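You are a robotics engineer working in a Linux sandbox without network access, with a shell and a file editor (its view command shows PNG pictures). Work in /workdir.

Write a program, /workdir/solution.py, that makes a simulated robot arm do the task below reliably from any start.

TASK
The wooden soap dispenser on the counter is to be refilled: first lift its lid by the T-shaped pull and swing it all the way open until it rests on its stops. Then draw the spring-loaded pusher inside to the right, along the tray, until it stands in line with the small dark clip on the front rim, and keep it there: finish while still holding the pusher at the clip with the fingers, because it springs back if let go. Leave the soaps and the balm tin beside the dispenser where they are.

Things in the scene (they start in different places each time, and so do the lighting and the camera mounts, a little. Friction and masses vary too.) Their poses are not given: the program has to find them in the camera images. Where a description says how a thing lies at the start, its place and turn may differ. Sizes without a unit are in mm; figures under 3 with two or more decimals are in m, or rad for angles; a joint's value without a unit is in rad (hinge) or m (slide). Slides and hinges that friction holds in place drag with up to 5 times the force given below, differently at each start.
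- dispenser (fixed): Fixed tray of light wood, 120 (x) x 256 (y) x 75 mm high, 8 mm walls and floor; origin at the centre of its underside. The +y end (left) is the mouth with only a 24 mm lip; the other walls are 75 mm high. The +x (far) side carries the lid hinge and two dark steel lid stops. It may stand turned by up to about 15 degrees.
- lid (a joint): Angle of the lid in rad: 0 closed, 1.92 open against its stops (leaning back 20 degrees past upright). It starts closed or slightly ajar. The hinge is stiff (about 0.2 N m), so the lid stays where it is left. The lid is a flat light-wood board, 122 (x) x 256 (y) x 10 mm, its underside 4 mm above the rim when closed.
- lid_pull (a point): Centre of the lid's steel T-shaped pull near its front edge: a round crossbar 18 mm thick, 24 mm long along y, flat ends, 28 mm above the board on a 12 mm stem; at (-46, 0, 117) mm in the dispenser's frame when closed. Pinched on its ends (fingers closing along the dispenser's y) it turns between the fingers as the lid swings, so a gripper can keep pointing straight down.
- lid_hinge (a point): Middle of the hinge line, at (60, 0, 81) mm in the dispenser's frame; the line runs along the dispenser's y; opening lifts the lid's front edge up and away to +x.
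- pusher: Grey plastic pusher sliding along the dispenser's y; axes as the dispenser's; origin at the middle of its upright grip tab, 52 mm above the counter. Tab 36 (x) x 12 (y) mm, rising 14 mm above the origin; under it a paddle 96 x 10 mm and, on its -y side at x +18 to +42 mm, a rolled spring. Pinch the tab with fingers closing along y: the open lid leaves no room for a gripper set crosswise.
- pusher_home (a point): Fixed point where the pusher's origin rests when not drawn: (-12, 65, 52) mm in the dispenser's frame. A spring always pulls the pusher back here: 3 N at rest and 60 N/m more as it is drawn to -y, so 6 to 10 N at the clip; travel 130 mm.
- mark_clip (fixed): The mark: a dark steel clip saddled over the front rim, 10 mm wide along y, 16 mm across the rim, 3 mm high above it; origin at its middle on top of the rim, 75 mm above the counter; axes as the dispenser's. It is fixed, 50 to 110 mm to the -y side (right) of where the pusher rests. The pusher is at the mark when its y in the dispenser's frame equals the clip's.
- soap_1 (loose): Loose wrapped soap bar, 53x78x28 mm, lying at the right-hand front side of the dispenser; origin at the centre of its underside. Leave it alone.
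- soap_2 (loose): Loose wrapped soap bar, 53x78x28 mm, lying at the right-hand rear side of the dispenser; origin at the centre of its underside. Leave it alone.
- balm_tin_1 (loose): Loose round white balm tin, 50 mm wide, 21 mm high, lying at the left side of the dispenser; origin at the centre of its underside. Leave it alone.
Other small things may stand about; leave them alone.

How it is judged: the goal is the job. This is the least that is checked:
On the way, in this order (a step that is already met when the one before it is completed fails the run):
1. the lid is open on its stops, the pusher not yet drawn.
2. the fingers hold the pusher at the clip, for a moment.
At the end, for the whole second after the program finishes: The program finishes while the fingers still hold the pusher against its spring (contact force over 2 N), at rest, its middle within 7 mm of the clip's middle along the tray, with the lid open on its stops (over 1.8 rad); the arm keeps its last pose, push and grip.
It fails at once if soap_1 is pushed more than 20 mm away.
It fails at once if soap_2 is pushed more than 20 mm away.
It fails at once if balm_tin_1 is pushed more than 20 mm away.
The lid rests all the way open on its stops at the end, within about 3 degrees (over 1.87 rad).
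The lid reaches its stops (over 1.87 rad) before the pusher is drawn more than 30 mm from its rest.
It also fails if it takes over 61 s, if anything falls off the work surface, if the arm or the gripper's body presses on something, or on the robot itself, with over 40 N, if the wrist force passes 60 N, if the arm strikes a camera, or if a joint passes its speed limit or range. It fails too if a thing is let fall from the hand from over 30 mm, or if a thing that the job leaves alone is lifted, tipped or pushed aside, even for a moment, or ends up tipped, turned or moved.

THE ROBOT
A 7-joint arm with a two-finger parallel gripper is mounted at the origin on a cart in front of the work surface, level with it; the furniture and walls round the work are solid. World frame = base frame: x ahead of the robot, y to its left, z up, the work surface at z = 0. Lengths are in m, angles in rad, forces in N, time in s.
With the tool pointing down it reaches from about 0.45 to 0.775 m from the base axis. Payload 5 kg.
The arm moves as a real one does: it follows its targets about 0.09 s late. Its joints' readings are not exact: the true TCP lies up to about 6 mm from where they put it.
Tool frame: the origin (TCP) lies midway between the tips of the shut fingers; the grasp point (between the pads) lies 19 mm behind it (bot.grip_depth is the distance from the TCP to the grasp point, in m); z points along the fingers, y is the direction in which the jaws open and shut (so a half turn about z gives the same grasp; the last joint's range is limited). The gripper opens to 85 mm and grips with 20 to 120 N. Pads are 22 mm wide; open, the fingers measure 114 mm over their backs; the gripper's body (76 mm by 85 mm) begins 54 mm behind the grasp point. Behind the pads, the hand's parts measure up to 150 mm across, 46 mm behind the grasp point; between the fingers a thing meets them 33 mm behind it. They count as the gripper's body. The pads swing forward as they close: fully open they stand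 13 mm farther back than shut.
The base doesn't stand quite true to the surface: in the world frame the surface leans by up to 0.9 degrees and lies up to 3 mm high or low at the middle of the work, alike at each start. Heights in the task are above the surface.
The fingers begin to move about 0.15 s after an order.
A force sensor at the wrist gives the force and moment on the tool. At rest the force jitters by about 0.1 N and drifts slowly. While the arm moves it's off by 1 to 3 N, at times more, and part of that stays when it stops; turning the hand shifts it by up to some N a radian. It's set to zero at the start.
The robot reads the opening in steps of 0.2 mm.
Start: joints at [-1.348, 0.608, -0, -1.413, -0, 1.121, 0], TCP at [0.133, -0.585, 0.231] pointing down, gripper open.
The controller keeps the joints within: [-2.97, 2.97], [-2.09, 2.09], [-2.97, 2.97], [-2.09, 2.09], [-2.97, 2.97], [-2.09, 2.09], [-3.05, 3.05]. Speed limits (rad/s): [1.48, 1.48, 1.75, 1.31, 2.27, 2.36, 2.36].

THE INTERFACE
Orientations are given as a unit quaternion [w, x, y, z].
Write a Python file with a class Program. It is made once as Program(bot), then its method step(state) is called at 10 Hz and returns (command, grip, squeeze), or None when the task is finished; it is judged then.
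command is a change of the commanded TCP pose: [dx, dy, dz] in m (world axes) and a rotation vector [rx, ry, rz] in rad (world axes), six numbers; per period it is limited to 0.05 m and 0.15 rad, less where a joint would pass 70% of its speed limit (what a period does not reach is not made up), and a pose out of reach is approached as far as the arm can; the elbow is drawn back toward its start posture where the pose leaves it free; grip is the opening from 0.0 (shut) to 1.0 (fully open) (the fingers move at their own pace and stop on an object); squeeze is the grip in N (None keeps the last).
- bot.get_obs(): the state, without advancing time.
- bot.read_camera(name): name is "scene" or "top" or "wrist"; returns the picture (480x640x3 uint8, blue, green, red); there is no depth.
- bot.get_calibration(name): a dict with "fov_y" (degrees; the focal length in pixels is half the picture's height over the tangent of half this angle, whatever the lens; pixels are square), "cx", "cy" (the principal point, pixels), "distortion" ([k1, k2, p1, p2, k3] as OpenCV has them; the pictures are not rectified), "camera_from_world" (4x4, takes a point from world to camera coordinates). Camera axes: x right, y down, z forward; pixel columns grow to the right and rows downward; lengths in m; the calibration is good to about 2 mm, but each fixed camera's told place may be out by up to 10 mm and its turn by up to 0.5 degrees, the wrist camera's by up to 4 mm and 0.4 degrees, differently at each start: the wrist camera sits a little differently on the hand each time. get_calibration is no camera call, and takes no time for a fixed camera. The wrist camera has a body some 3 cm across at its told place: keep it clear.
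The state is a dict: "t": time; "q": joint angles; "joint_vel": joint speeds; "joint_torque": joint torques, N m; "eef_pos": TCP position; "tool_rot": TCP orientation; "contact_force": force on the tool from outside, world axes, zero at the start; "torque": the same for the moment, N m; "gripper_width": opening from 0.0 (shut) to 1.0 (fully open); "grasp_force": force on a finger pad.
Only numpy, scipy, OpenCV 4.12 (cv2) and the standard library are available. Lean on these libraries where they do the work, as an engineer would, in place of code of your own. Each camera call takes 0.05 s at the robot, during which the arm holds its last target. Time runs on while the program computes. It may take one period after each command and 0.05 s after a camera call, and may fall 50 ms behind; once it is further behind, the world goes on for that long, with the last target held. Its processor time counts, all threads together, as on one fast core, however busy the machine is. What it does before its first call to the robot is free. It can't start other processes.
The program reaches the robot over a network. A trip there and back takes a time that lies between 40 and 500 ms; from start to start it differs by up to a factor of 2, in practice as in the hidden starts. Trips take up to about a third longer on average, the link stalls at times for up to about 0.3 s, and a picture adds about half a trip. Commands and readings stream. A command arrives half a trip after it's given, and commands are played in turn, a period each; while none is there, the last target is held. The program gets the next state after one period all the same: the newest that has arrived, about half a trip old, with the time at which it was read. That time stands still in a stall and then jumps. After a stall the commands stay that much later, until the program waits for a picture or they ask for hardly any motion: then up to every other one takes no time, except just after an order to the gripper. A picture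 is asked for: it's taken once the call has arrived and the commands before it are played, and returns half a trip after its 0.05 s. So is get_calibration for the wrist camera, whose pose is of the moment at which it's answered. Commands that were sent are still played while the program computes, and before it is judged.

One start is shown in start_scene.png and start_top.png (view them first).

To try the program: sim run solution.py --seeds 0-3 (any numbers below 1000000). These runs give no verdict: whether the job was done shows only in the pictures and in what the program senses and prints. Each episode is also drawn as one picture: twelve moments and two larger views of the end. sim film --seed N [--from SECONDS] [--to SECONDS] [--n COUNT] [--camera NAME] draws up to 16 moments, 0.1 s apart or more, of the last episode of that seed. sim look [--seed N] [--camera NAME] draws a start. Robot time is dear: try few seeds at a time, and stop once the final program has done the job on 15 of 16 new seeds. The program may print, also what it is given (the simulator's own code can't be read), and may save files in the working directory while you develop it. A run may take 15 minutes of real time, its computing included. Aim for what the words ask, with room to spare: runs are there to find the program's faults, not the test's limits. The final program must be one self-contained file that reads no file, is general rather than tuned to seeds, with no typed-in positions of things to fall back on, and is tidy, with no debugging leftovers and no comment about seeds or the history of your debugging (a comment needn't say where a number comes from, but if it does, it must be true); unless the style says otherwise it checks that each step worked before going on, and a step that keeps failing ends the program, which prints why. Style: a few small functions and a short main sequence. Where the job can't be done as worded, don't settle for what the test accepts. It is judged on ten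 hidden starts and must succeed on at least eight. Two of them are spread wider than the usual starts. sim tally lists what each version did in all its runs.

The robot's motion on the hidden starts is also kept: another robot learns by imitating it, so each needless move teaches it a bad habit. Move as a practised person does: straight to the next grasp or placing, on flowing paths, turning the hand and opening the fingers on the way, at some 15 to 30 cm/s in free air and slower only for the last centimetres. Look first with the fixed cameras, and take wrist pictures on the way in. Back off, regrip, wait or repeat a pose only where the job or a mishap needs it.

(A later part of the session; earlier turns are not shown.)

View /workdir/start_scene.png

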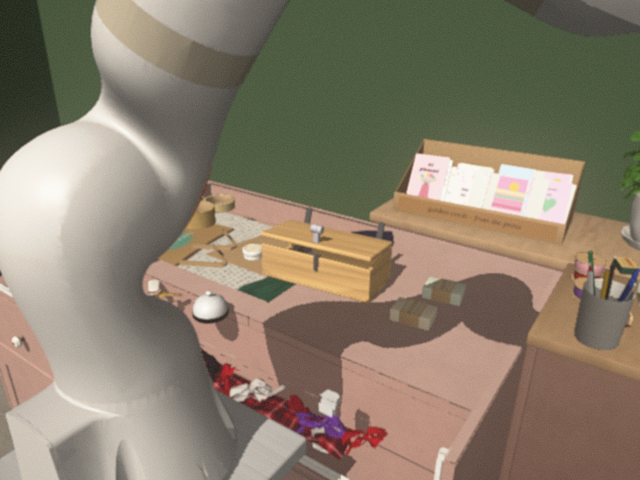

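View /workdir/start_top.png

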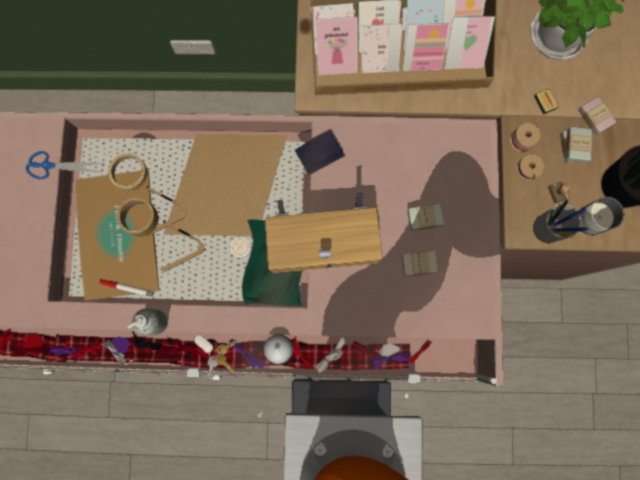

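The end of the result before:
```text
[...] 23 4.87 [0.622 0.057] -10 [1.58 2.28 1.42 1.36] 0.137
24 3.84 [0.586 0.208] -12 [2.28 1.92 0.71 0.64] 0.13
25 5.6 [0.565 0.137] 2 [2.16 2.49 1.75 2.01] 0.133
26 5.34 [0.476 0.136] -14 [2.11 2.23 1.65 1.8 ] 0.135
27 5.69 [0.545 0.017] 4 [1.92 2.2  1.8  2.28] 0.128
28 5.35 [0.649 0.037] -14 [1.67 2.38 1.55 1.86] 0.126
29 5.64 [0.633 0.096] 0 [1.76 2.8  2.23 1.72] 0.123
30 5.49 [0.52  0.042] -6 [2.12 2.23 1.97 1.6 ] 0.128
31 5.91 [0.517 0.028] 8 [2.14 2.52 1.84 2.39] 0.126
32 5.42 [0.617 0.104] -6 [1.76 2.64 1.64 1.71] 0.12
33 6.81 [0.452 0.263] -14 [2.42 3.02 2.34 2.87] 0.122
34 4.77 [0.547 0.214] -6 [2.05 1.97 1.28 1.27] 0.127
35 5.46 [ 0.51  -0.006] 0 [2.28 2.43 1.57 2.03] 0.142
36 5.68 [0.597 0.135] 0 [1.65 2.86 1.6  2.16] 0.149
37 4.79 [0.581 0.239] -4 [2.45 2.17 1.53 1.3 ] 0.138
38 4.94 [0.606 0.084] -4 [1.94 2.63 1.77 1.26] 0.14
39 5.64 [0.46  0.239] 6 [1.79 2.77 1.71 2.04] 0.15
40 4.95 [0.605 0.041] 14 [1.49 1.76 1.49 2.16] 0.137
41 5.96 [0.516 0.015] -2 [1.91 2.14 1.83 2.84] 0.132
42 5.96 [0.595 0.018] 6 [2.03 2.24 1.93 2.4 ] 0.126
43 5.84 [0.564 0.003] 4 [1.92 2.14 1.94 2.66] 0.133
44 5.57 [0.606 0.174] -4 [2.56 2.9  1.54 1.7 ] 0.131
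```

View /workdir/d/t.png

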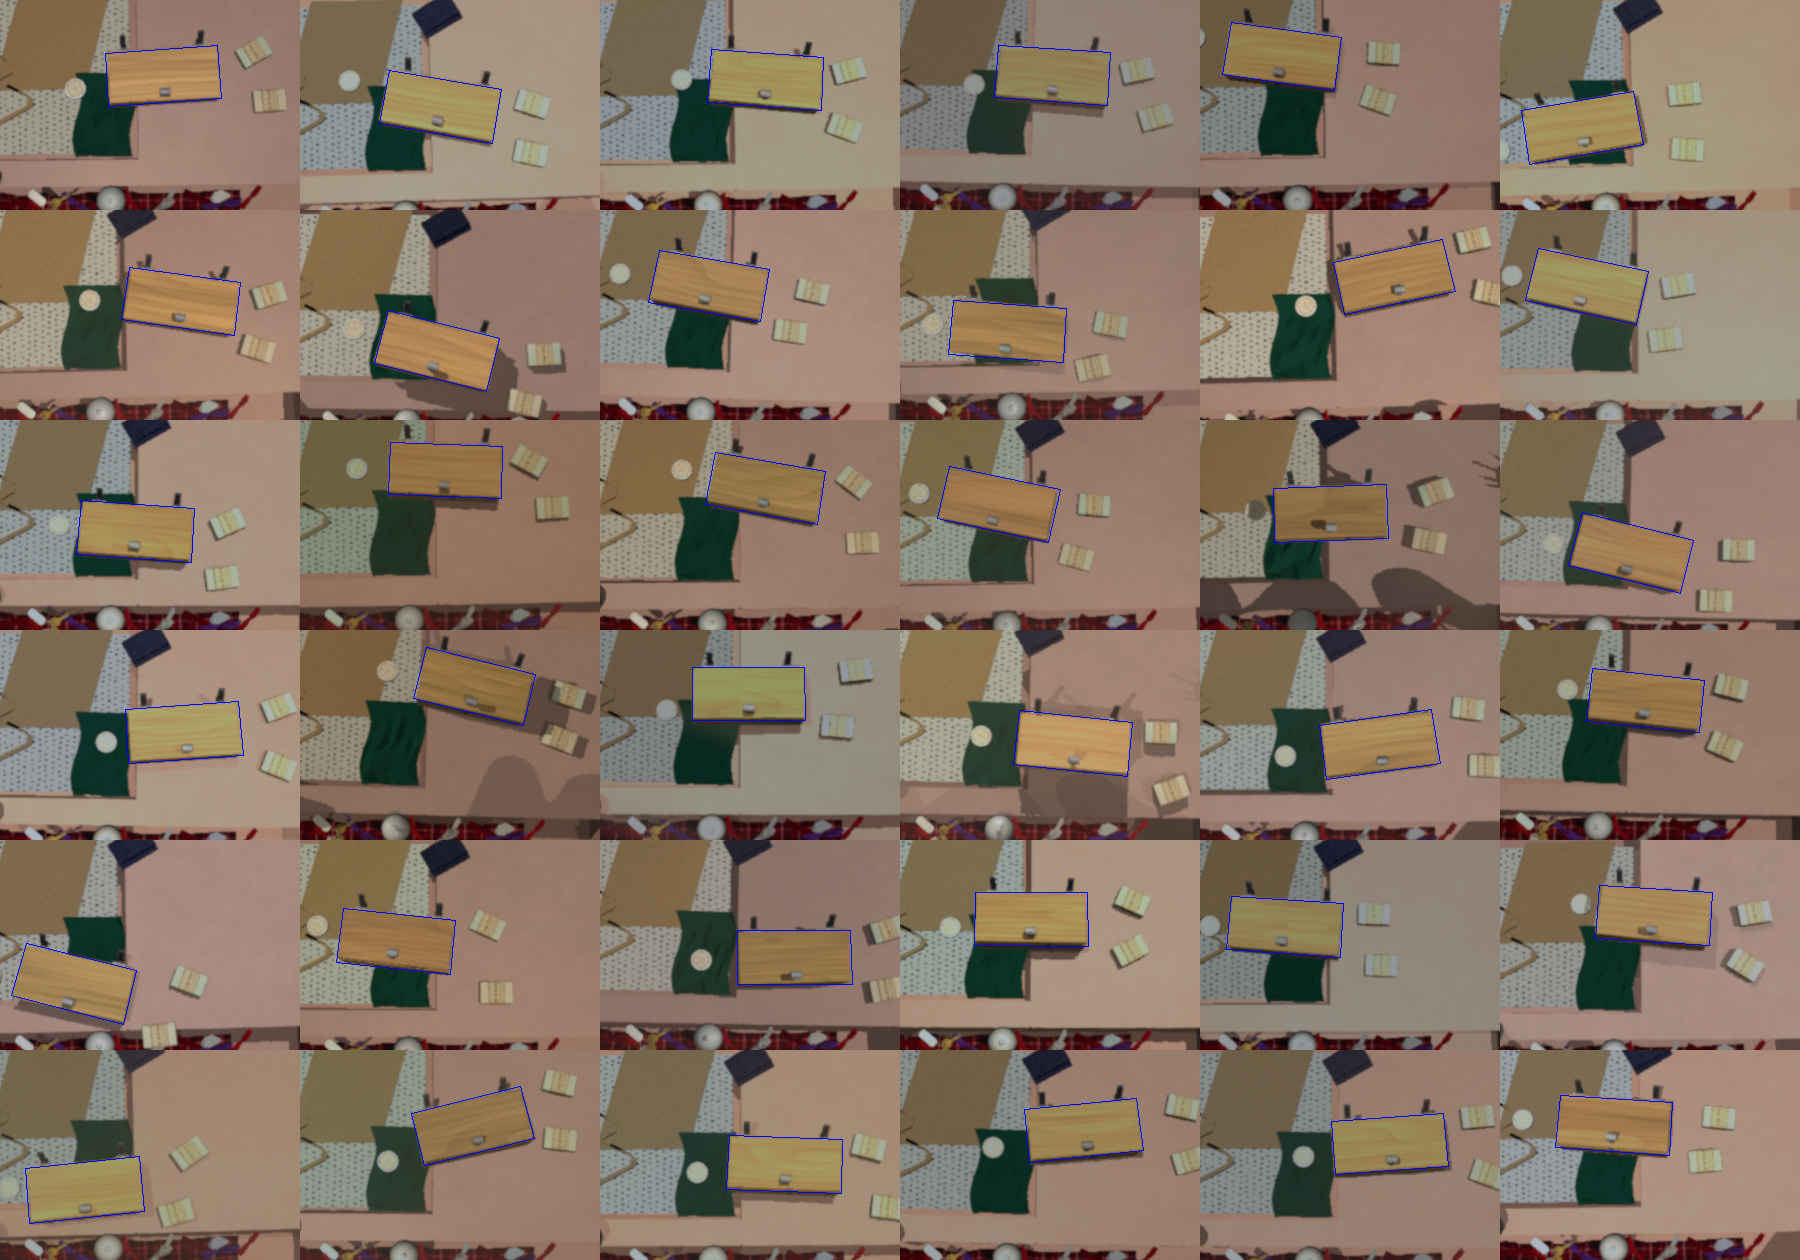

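```bash
cd /workdir; (sed '/^if __name__/,$d' coarse.py; cat <<'E'
def down(yaw): return Rot.from_euler('z',yaw)*Rot.from_euler('x',np.pi)
def rot(s): return Rot.from_quat(s['tool_rot'],scalar_first=True)
class Program:
    def __init__(s,bot):
        s.bot=bot; s.D={'log':[]}; s.g=s.main()
    def step(s,st):
        s.st=st; s.D['log'].append(st); return next(s.g,None)
    def pic(s,n,key):
        im=s.bot.read_camera(n); o=s.bot.get_obs(); s.D[key]=(im,s.bot.get_calibration(n),o,s.bot.get_obs())
    def main(s):
        s.pic('wrist','w0'); s.pic('top','top')
        b=find(View(*s.D['top'][:2])); s.D['coarse']=b
        yaw=b[2]; goal=np.array([*b[1],0])+Rot.from_euler('z',yaw).apply([-.046,0,.225])
        p0=s.st['eef_pos']; r0=rot(s.st); dr=(down(yaw)*r0.inv()).as_rotvec()
        mid=(p0+goal)/2; mid[:2]*=1.25; mid[2]=0.28
        N=34; pl=p0; ul=0
        for k in range(1,N+1):
            u=(1-np.cos(np.pi*k/N))/2
            p=(1-u)**2*p0+2*u*(1-u)*mid+u*u*goal
            yield np.r_[p-pl,dr*(u-ul)],1-0.35*u,40
            pl=p; ul=u
        s.pic('wrist','w1')
        for k in range(3): yield np.zeros(6),.65,40
        s.pic('wrist','w2')
        print(goal,[ (s.D[k][j]['t'],((s.D[k][j]['eef_pos']-goal)*1000).round(2)) for k in('w1','w2') for j in (2,3)],s.st['contact_force'])
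        pickle.dump(s.D,open('/workdir/d/v_%d.pkl'%time.time_ns(),'wb'))
E
) > explore.py; sim run explore.py --seeds 0-7
```

```text
seed 0: ran (6.26 s, 0.33 s of it while the program computed)
  peaks (forces smoothed over 0.04 s; joint_speed as a share of its limit): {'wrist_N': 0.8, 'joint_speed': 0.37}
  printed:
    [0.51242885 0.02492578 0.225     ] [(4.3, array([-0.07, -0.14,  0.02])), (4.375, array([-0.02,  0.02, -0.  ])), (4.8417, array([-0.  ,  0.01, -0.  ])), (4.9167, array([-0.  ,  0.02,  0.  ]))] [-0.99219449 -0.24617419 -0.63076713]
seed 1: ran (6.07 s, 0.15 s of it while the program computed)
  peaks (forces smoothed over 0.04 s; joint_speed as a share of its limit): {'wrist_N': 0.85, 'joint_speed': 0.42}
  printed:
    [0.41586781 0.11114556 0.225     ] [(4.1083, array([-0.06, -0.18,  0.03])), (4.1833, array([-0.02,  0.01,  0.  ])), (4.6583, array([-0.  ,  0.  ,  0.01])), (4.7333, array([-0.  ,  0.02,  0.01]))] [ 0.06370197  1.11493562 -0.23072199]
seed 2: ran (6.07 s, 0.14 s of it while the program computed)
  peaks (forces smoothed over 0.04 s; joint_speed as a share of its limit): {'wrist_N': 0.9, 'joint_speed': 0.46}
  printed:
    [0.42442914 0.15999961 0.225     ] [(4.125, array([-0.08, -0.24,  0.03])), (4.2, array([-0.04,  0.04,  0.01])), (4.6667, array([-0.,  0.,  0.])), (4.7417, array([-0.01,  0.02,  0.01]))] [0.25432458 0.21777372 0.43013735]
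seed 3: ran (6.08 s, 0.2 s of it while the program computed)
  peaks (forces smoothed over 0.04 s; joint_speed as a share of its limit): {'wrist_N': 0.82, 'joint_speed': 0.38}
  printed:
    [0.53879297 0.0438372  0.225     ] [(4.1333, array([-0.1 , -0.18,  0.03])), (4.2083, array([-0.02,  0.02,  0.  ])), (4.6667, array([-0.  ,  0.01,  0.  ])), (4.7417, array([-0.  ,  0.02,  0.  ]))] [-0.51179435 -0.39178536  0.13229786]
seed 4: ran (6.28 s, 0.18 s of it while the program computed)
  peaks (forces smoothed over 0.04 s; joint_speed as a share of its limit): {'wrist_N': 3.32, 'joint_speed': 0.41}
  printed:
    [0.48968166 0.10625848 0.225     ] [(4.3083, array([-0.02,  0.05,  0.  ])), (4.3833, array([-0.,  0.,  0.])), (4.875, array([-0.  ,  0.01,  0.  ])), (4.9417, array([-0.  ,  0.02,  0.  ]))] [ 0.93066997 -0.20527198  0.01571902]
seed 5: ran (6.21 s, 0.14 s of it while the program computed)
  peaks (forces smoothed over 0.04 s; joint_speed as a share of its limit): {'wrist_N': 2.34, 'joint_speed': 0.38}
  printed:
    [0.53713006 0.0428062  0.225     ] [(4.2917, array([-0.09, -0.19,  0.03])), (4.3583, array([-0.03,  0.01, -0.  ])), (4.8, array([-0.,  0.,  0.])), (4.875, array([-0.  ,  0.02,  0.01]))] [ 0.04373328 -0.56487024  0.50018869]
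seed 6: ran (6.25 s, 0.21 s of it while the program computed)
  peaks (forces smoothed over 0.04 s; joint_speed as a share of its limit): {'wrist_N': 2.64, 'joint_speed': 0.39}
  printed:
    [0.53523948 0.06529989 0.225     ] [(4.3167, array([-0.07, -0.14,  0.02])), (4.3833, array([-0.02,  0.02, -0.  ])), (4.8417, array([0.  , 0.01, 0.  ])), (4.9167, array([-0.  ,  0.02,  0.  ]))] [-0.78796479 -0.28488805 -0.0145123 ]
seed 7: ran (6.11 s, 0.19 s of it while the program computed)
  peaks (forces smoothed over 0.04 s; joint_speed as a share of its limit): {'wrist_N': 4.56, 'joint_speed': 0.5}
  printed:
    [0.58070322 0.21477578 0.225     ] [(4.1583, array([-0.12, -0.15, -0.  ])), (4.2333, array([-0.05,  0.05, -0.01])), (4.6917, array([-0.01,  0.01,  0.01])), (4.775, array([-0.01,  0.04,  0.01]))] [-0.65358843 -0.16494681  0.02322326]
seed 0 drawn, picture: /workdir/pics/film_10_0.png
seed 1 drawn, picture: /workdir/pics/film_10_1.png
seed 2 drawn, picture: /workdir/pics/film_10_2.png
seed 3 drawn, picture: /workdir/pics/film_10_3.png
seed 4 drawn, picture: /workdir/pics/film_10_4.png
seed 5 drawn, picture: /workdir/pics/film_10_5.png
seed 6 drawn, picture: /workdir/pics/film_10_6.png
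seed 7 drawn, picture: /workdir/pics/film_10_7.png
8 run
```

```bash
cd /workdir; python3 -c "
import cv2,numpy as np,pickle,glob
D=[pickle.load(open(f,'rb')) for f in sorted(glob.glob('d/v_*'))]
for d in D: print(d['coarse'][1])
T=[d['w1'][0] for d in D]+[D[0]['w2'][0]]
cv2.imwrite('d/t.png',np.vstack([np.hstack(T[k:k+3]) for k in (0,3,6)]))
T=[cv2.resize(d['w0'][0][270:410,70:570],None,fx=2,fy=2) for d in D]
cv2.imwrite('d/s.png',np.vstack([np.hstack(T[k:k+2]) for k in (0,2,4,6)]))
"
```

View /workdir/d/t.png

View /workdir/d/s.png

View /workdir/pics/film_10_1.png

```text
[0.55706246 0.01379737]
[0.58468092 0.047046  ]
[0.4608626 0.1207095]
[0.46942393 0.15043567]
[0.53467645 0.09669454]
[0.58287806 0.03799789]
[0.58121146 0.06369451]
[0.62625555 0.20837381]
```

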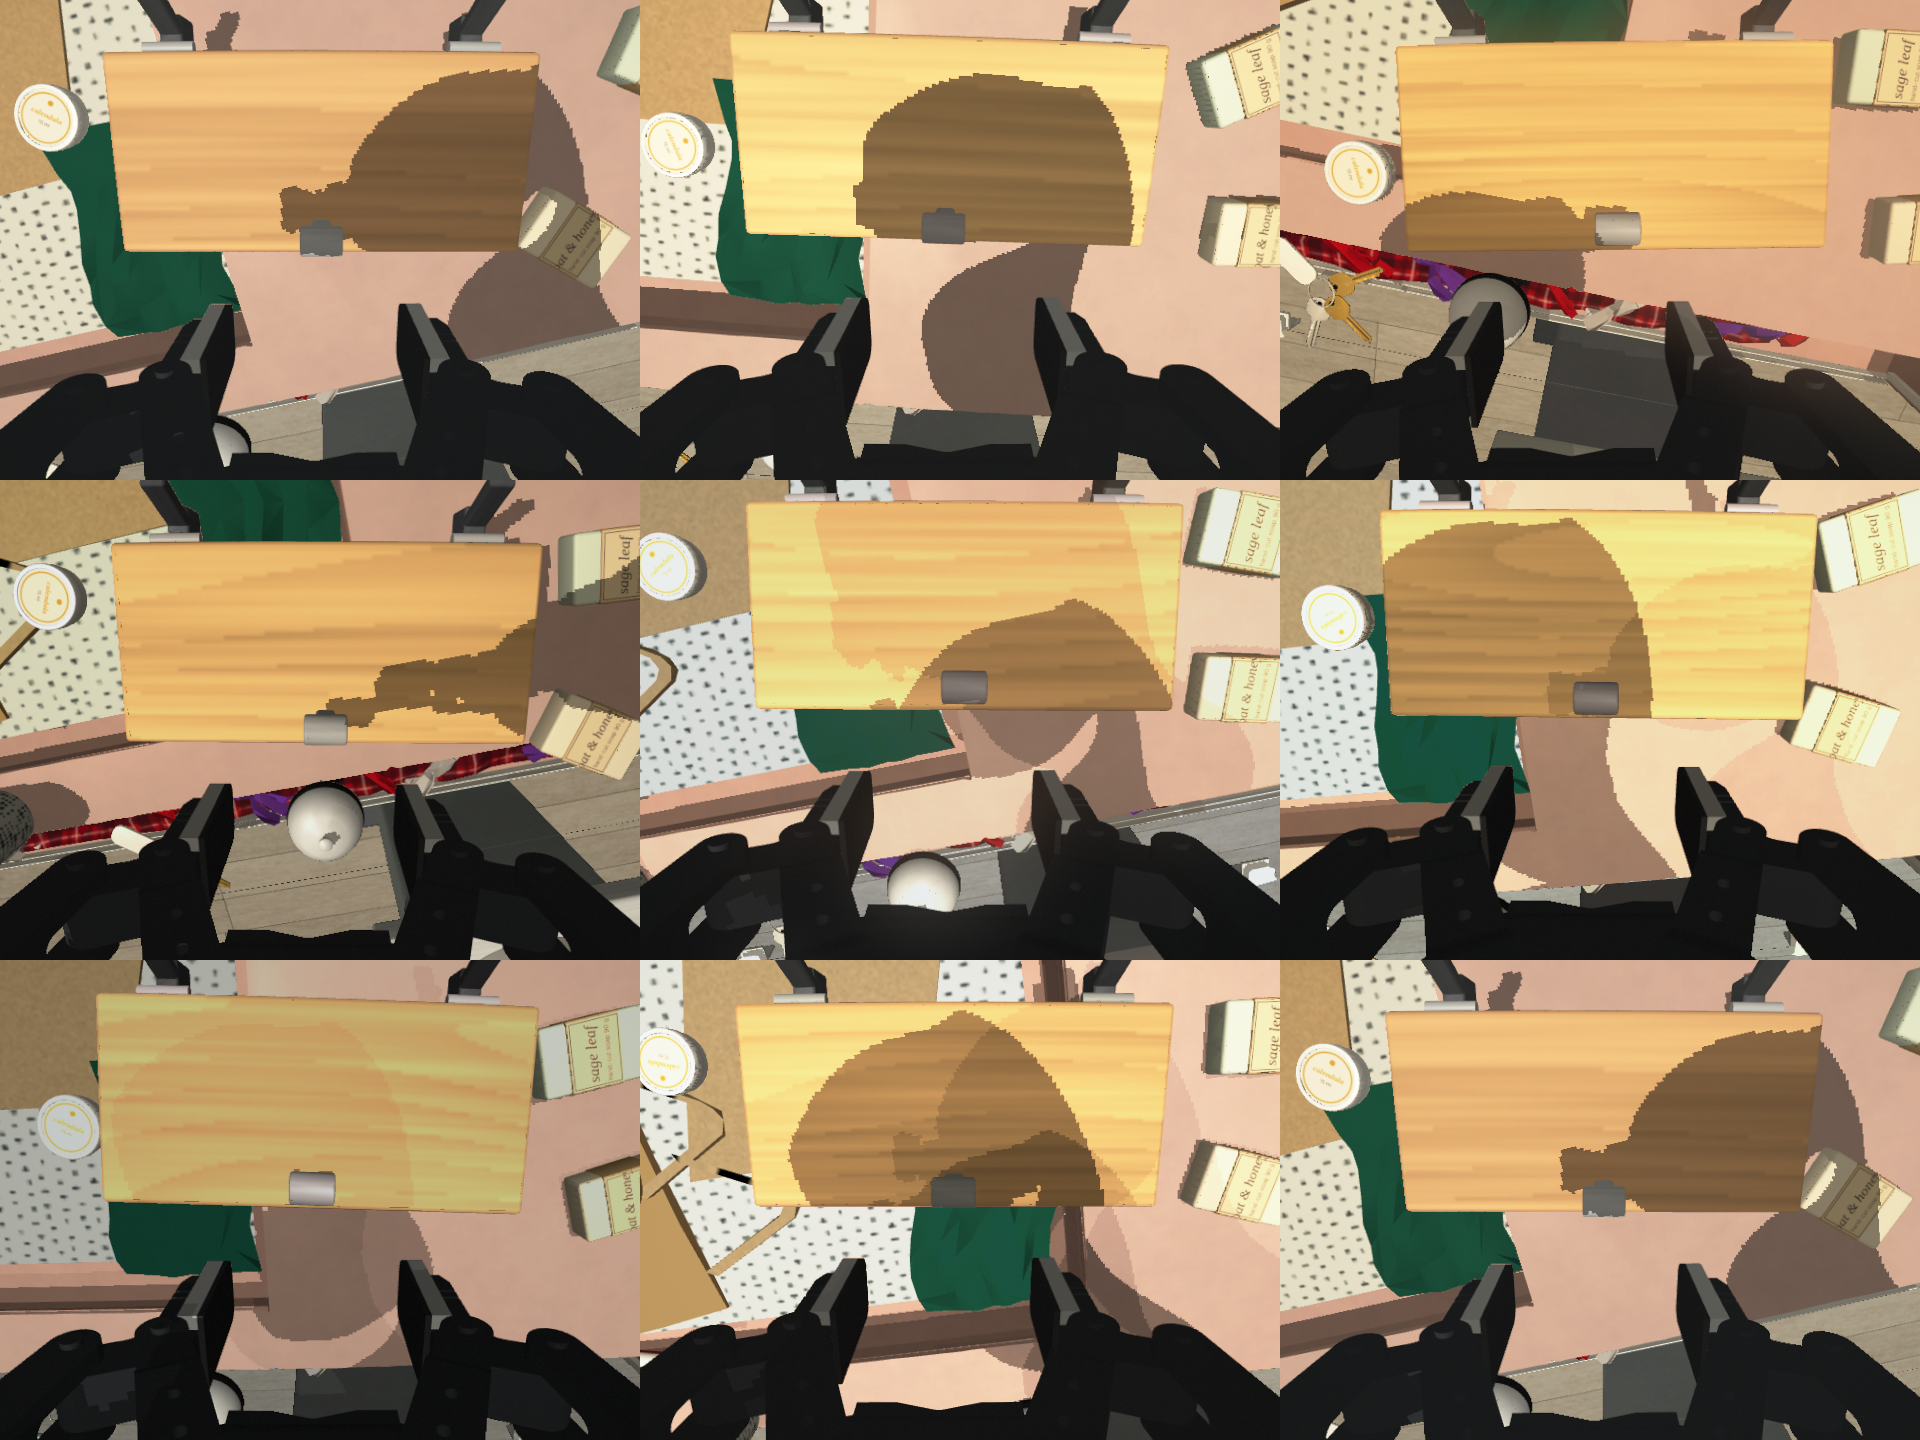

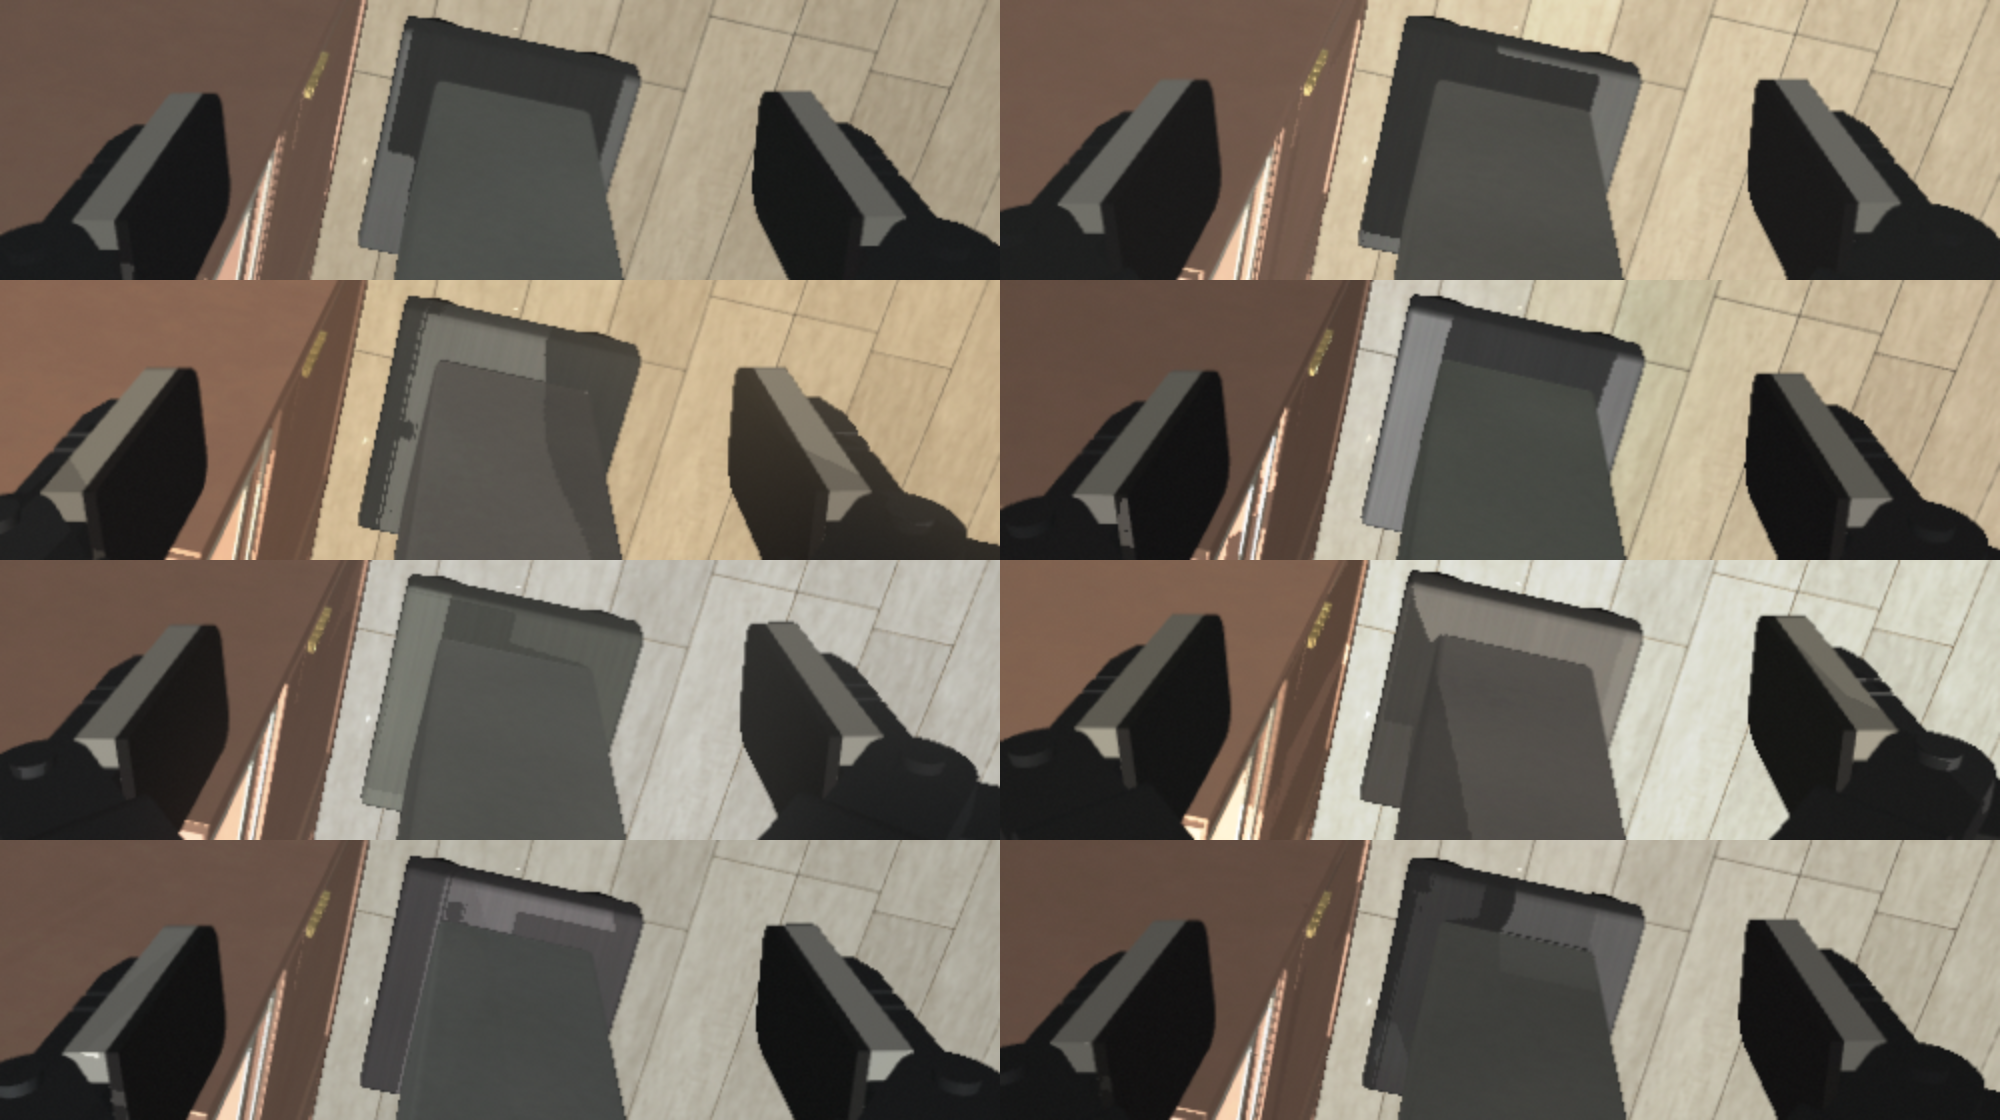

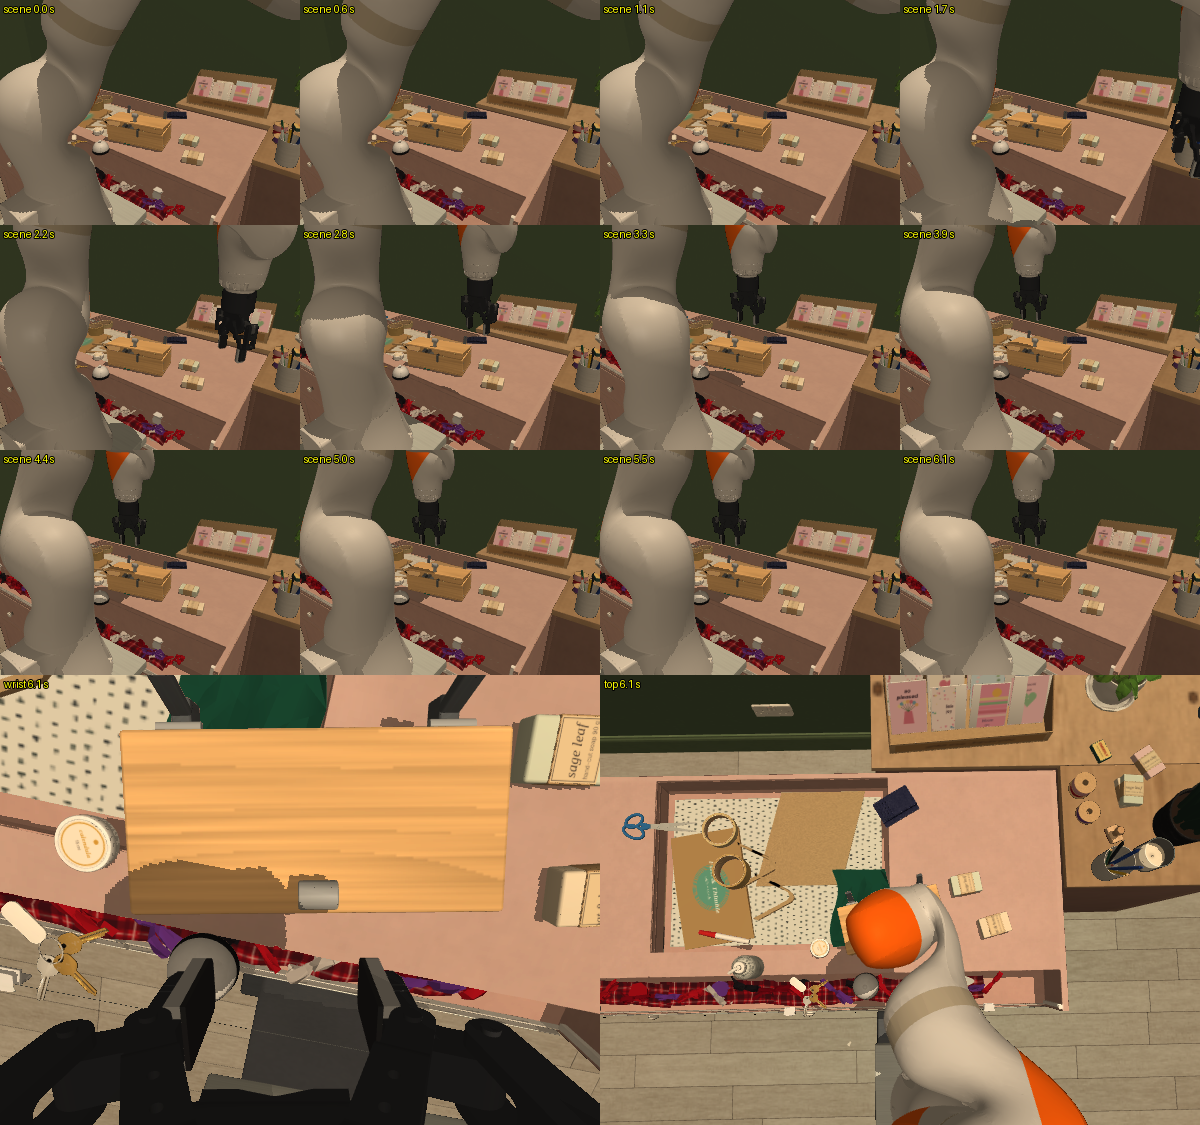

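```bash
cd /workdir; cat > vis.py <<'E'
import cv2
import numpy as np
from scipy.optimize import least_squares
from scipy.spatial.transform import Rotation as Rot

def frame(position, rotation):
    T = np.eye(4)
    T[:3, :3], T[:3, 3] = rotation.as_matrix(), position
    return T

def apply(T, points):
    return np.asarray(points) @ T[:3, :3].T + T[:3, 3]

def tool_frame(state):
    return frame(state["eef_pos"], Rot.from_quat(state["tool_rot"], scalar_first=True))

class View:
    def __init__(self, image, calibration, camera_from_world):
        f = image.shape[0] / 2 / np.tan(np.radians(calibration["fov_y"]) / 2)
        self.K = np.array([[f, 0, calibration["cx"]], [0, f, calibration["cy"]], [0, 0, 1]])
        self.P = self.K @ np.asarray(camera_from_world)[:3]
        self.image = cv2.undistort(image, self.K, np.asarray(calibration["distortion"]))
        b, g, r = cv2.split(np.log(self.image.astype(np.float32) + 20))
        self.colour = cv2.GaussianBlur(cv2.merge([(b + g + r) / 3, 2 * (g - b), 2 * (r - g)]), (0, 0), 0.8)

    def project(self, points):
        h = apply(self.P, points)
        return h[..., :2] / h[..., 2:]

    def sample(self, pixels):
        return cv2.remap(self.colour, pixels.astype(np.float32), None, cv2.INTER_LINEAR, borderMode=cv2.BORDER_REPLICATE)

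def edge_pixels(view, edges, n=16):
    ends = view.project(edges)
    along = ends[:, 1] - ends[:, 0]
    pixels = ends[:, :1] + np.linspace(0, 1, n)[:, None] * along[:, None]
    normals = along[:, ::-1] * [1, -1] / np.linalg.norm(along, axis=1, keepdims=True)
    return pixels.reshape(-1, 2), np.repeat(normals, n, axis=0)

def contrast(view, pixels, normals, half):
    return np.linalg.norm(view.sample(pixels + half * normals) - view.sample(pixels - half * normals), axis=-1)

def best_shift(view, edges, reach):
    pixels, normals = edge_pixels(view, edges, 8)
    steps = np.arange(-reach, reach + 1, 3.0)
    shifts = np.stack(np.meshgrid(steps, steps), -1).reshape(-1, 1, 2)
    score = np.minimum(contrast(view, pixels + shifts, normals, 2.5), 0.4).mean(1)
    return score.max(), shifts[score.argmax(), 0]

def fit_edges(view, model, guesses, spread, reach):
    (_, shift), start = max(((best_shift(view, model(g), reach), g) for g in guesses), key=lambda c: c[0][0])
    p = start
    for span in (6, 4, 2.5):
        pixels, normals = edge_pixels(view, model(p))
        offsets = np.arange(-span, span + 0.1, 0.25)
        probes = (pixels + shift)[:, None] + offsets[:, None] * normals[:, None]
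        strength = contrast(view, probes, normals[:, None], 1.0)
        found = probes[np.arange(len(probes)), strength.argmax(1)]
        seen = strength.max(1) > 0.06
        def misfit(q):
            return ((edge_pixels(view, model(q))[0] - found) * normals).sum(1)
        p = least_squares(lambda q: np.r_[misfit(q)[seen], 0.5*(q - start) / spread], p, x_scale=spread, loss="soft_l1", f_scale=0.5, xtol=1e-4, ftol=1e-4).x
        shift = 0
    fit_edges.res=np.median(misfit(p).reshape(-1,16),axis=1)
    return p, np.mean(seen & (np.abs(misfit(p)) < 1.5))
E
cat > t1.py <<'E'
from vis import *
import pickle,glob,time
np.set_printoptions(precision=1,suppress=True,linewidth=200)
D=[pickle.load(open(f,'rb')) for f in sorted(glob.glob('d/v_*'))]
def draw(v,E,k=3):
    im=cv2.resize(v.image,None,fx=k,fy=k,interpolation=cv2.INTER_CUBIC)
    for a,b in ((v.project(E)+.5)*k-.5).round().astype(int): cv2.line(im,tuple(a),tuple(b),(255,0,0),1)
    return im
R=np.array([[[8,42.5,-13],[-8,42.5,-13]],[[-11,42.5,-17],[-11,42.5,-34]],[[11,43.5,-13],[11,49,-13]],[[11,43.8,-16],[11,43.8,-48]],[[11,45,-50.5],[11,49,-50.5]]])/1000
PAD=np.r_[R,R*[1,-1,1]]
if __name__=='__main__':
  T=[]
  for d in D:
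    im,cal,o,_=d['w0']; M=cal['camera_from_world']@tool_frame(o)
    v=View(im,cal,M); t=time.time()
    p,q=fit_edges(v,lambda p:PAD+p,[np.array([0,0,z]) for z in (-.003,0,.003)],np.full(3,.004),24)
    print(p*1000,round(q,2),fit_edges.res,round(time.time()-t,3),o['gripper_width'])
    T.append(draw(v,PAD+p,2)[540:820,140:1140])
  print(np.linalg.inv(M)*1000)
  cv2.imwrite('d/s.png',np.vstack([np.hstack(T[k:k+2]) for k in (0,2,4,6)]))
E
python3 t1.py
```

View /workdir/d/s.png

```text
[-2.1  2.2 -5.2] 0.51 [ 2.6 -0.5  2.4 -0.4 -0.1 -1.1  0.4 -2.4  0.5  1.7] 0.064 1.0009953161592504
[ 0.3  1.  -5.4] 0.52 [ 1.9 -0.5  2.7 -0.3 -1.2 -1.2  0.4 -2.7  0.5  1.4] 0.074 1.0009953161592504
[-1.5 -1.8 -3.6] 0.66 [ 1.1 -0.2  2.7 -0.5 -1.2 -0.6  0.5 -2.7  0.4  0.5] 0.067 1.0009953161592504
[-2.9  1.3 -2.4] 0.67 [ 0.3 -0.3  2.5 -0.3 -0.7 -1.2  0.5 -2.5  0.5  1.5] 0.054 1.0009953161592504
[ 0.7  1.  -0.1] 0.62 [ 1.3 -0.4  1.8 -0.5 -1.1 -0.5  0.2 -2.8  0.5  0.4] 0.045 1.0009953161592504
[ 2.8  1.7 -1.7] 0.6 [ 0.8 -0.2  2.8 -0.4 -1.6 -1.5  0.5 -2.8  0.5  1.2] 0.04 1.0009953161592504
[ 0.   2.1 -5.5] 0.65 [ 1.1 -0.4  2.9 -0.4 -0.6 -0.1  0.2 -2.9  0.1 -0.6] 0.08 1.0009953161592504
[-0.1 -0.2 -4.1] 0.62 [ 1.2 -0.5  2.4 -0.2 -1.6 -0.8  0.2 -2.4  0.6  1.7] 0.03 1.0009953161592504
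[[   1.2 -960.8 -277.4   70. ]
 [1000.     1.     0.9    3.2]
 [  -0.6 -277.4  960.8 -143.4]
 [   0.     0.     0.  1000. ]]
```

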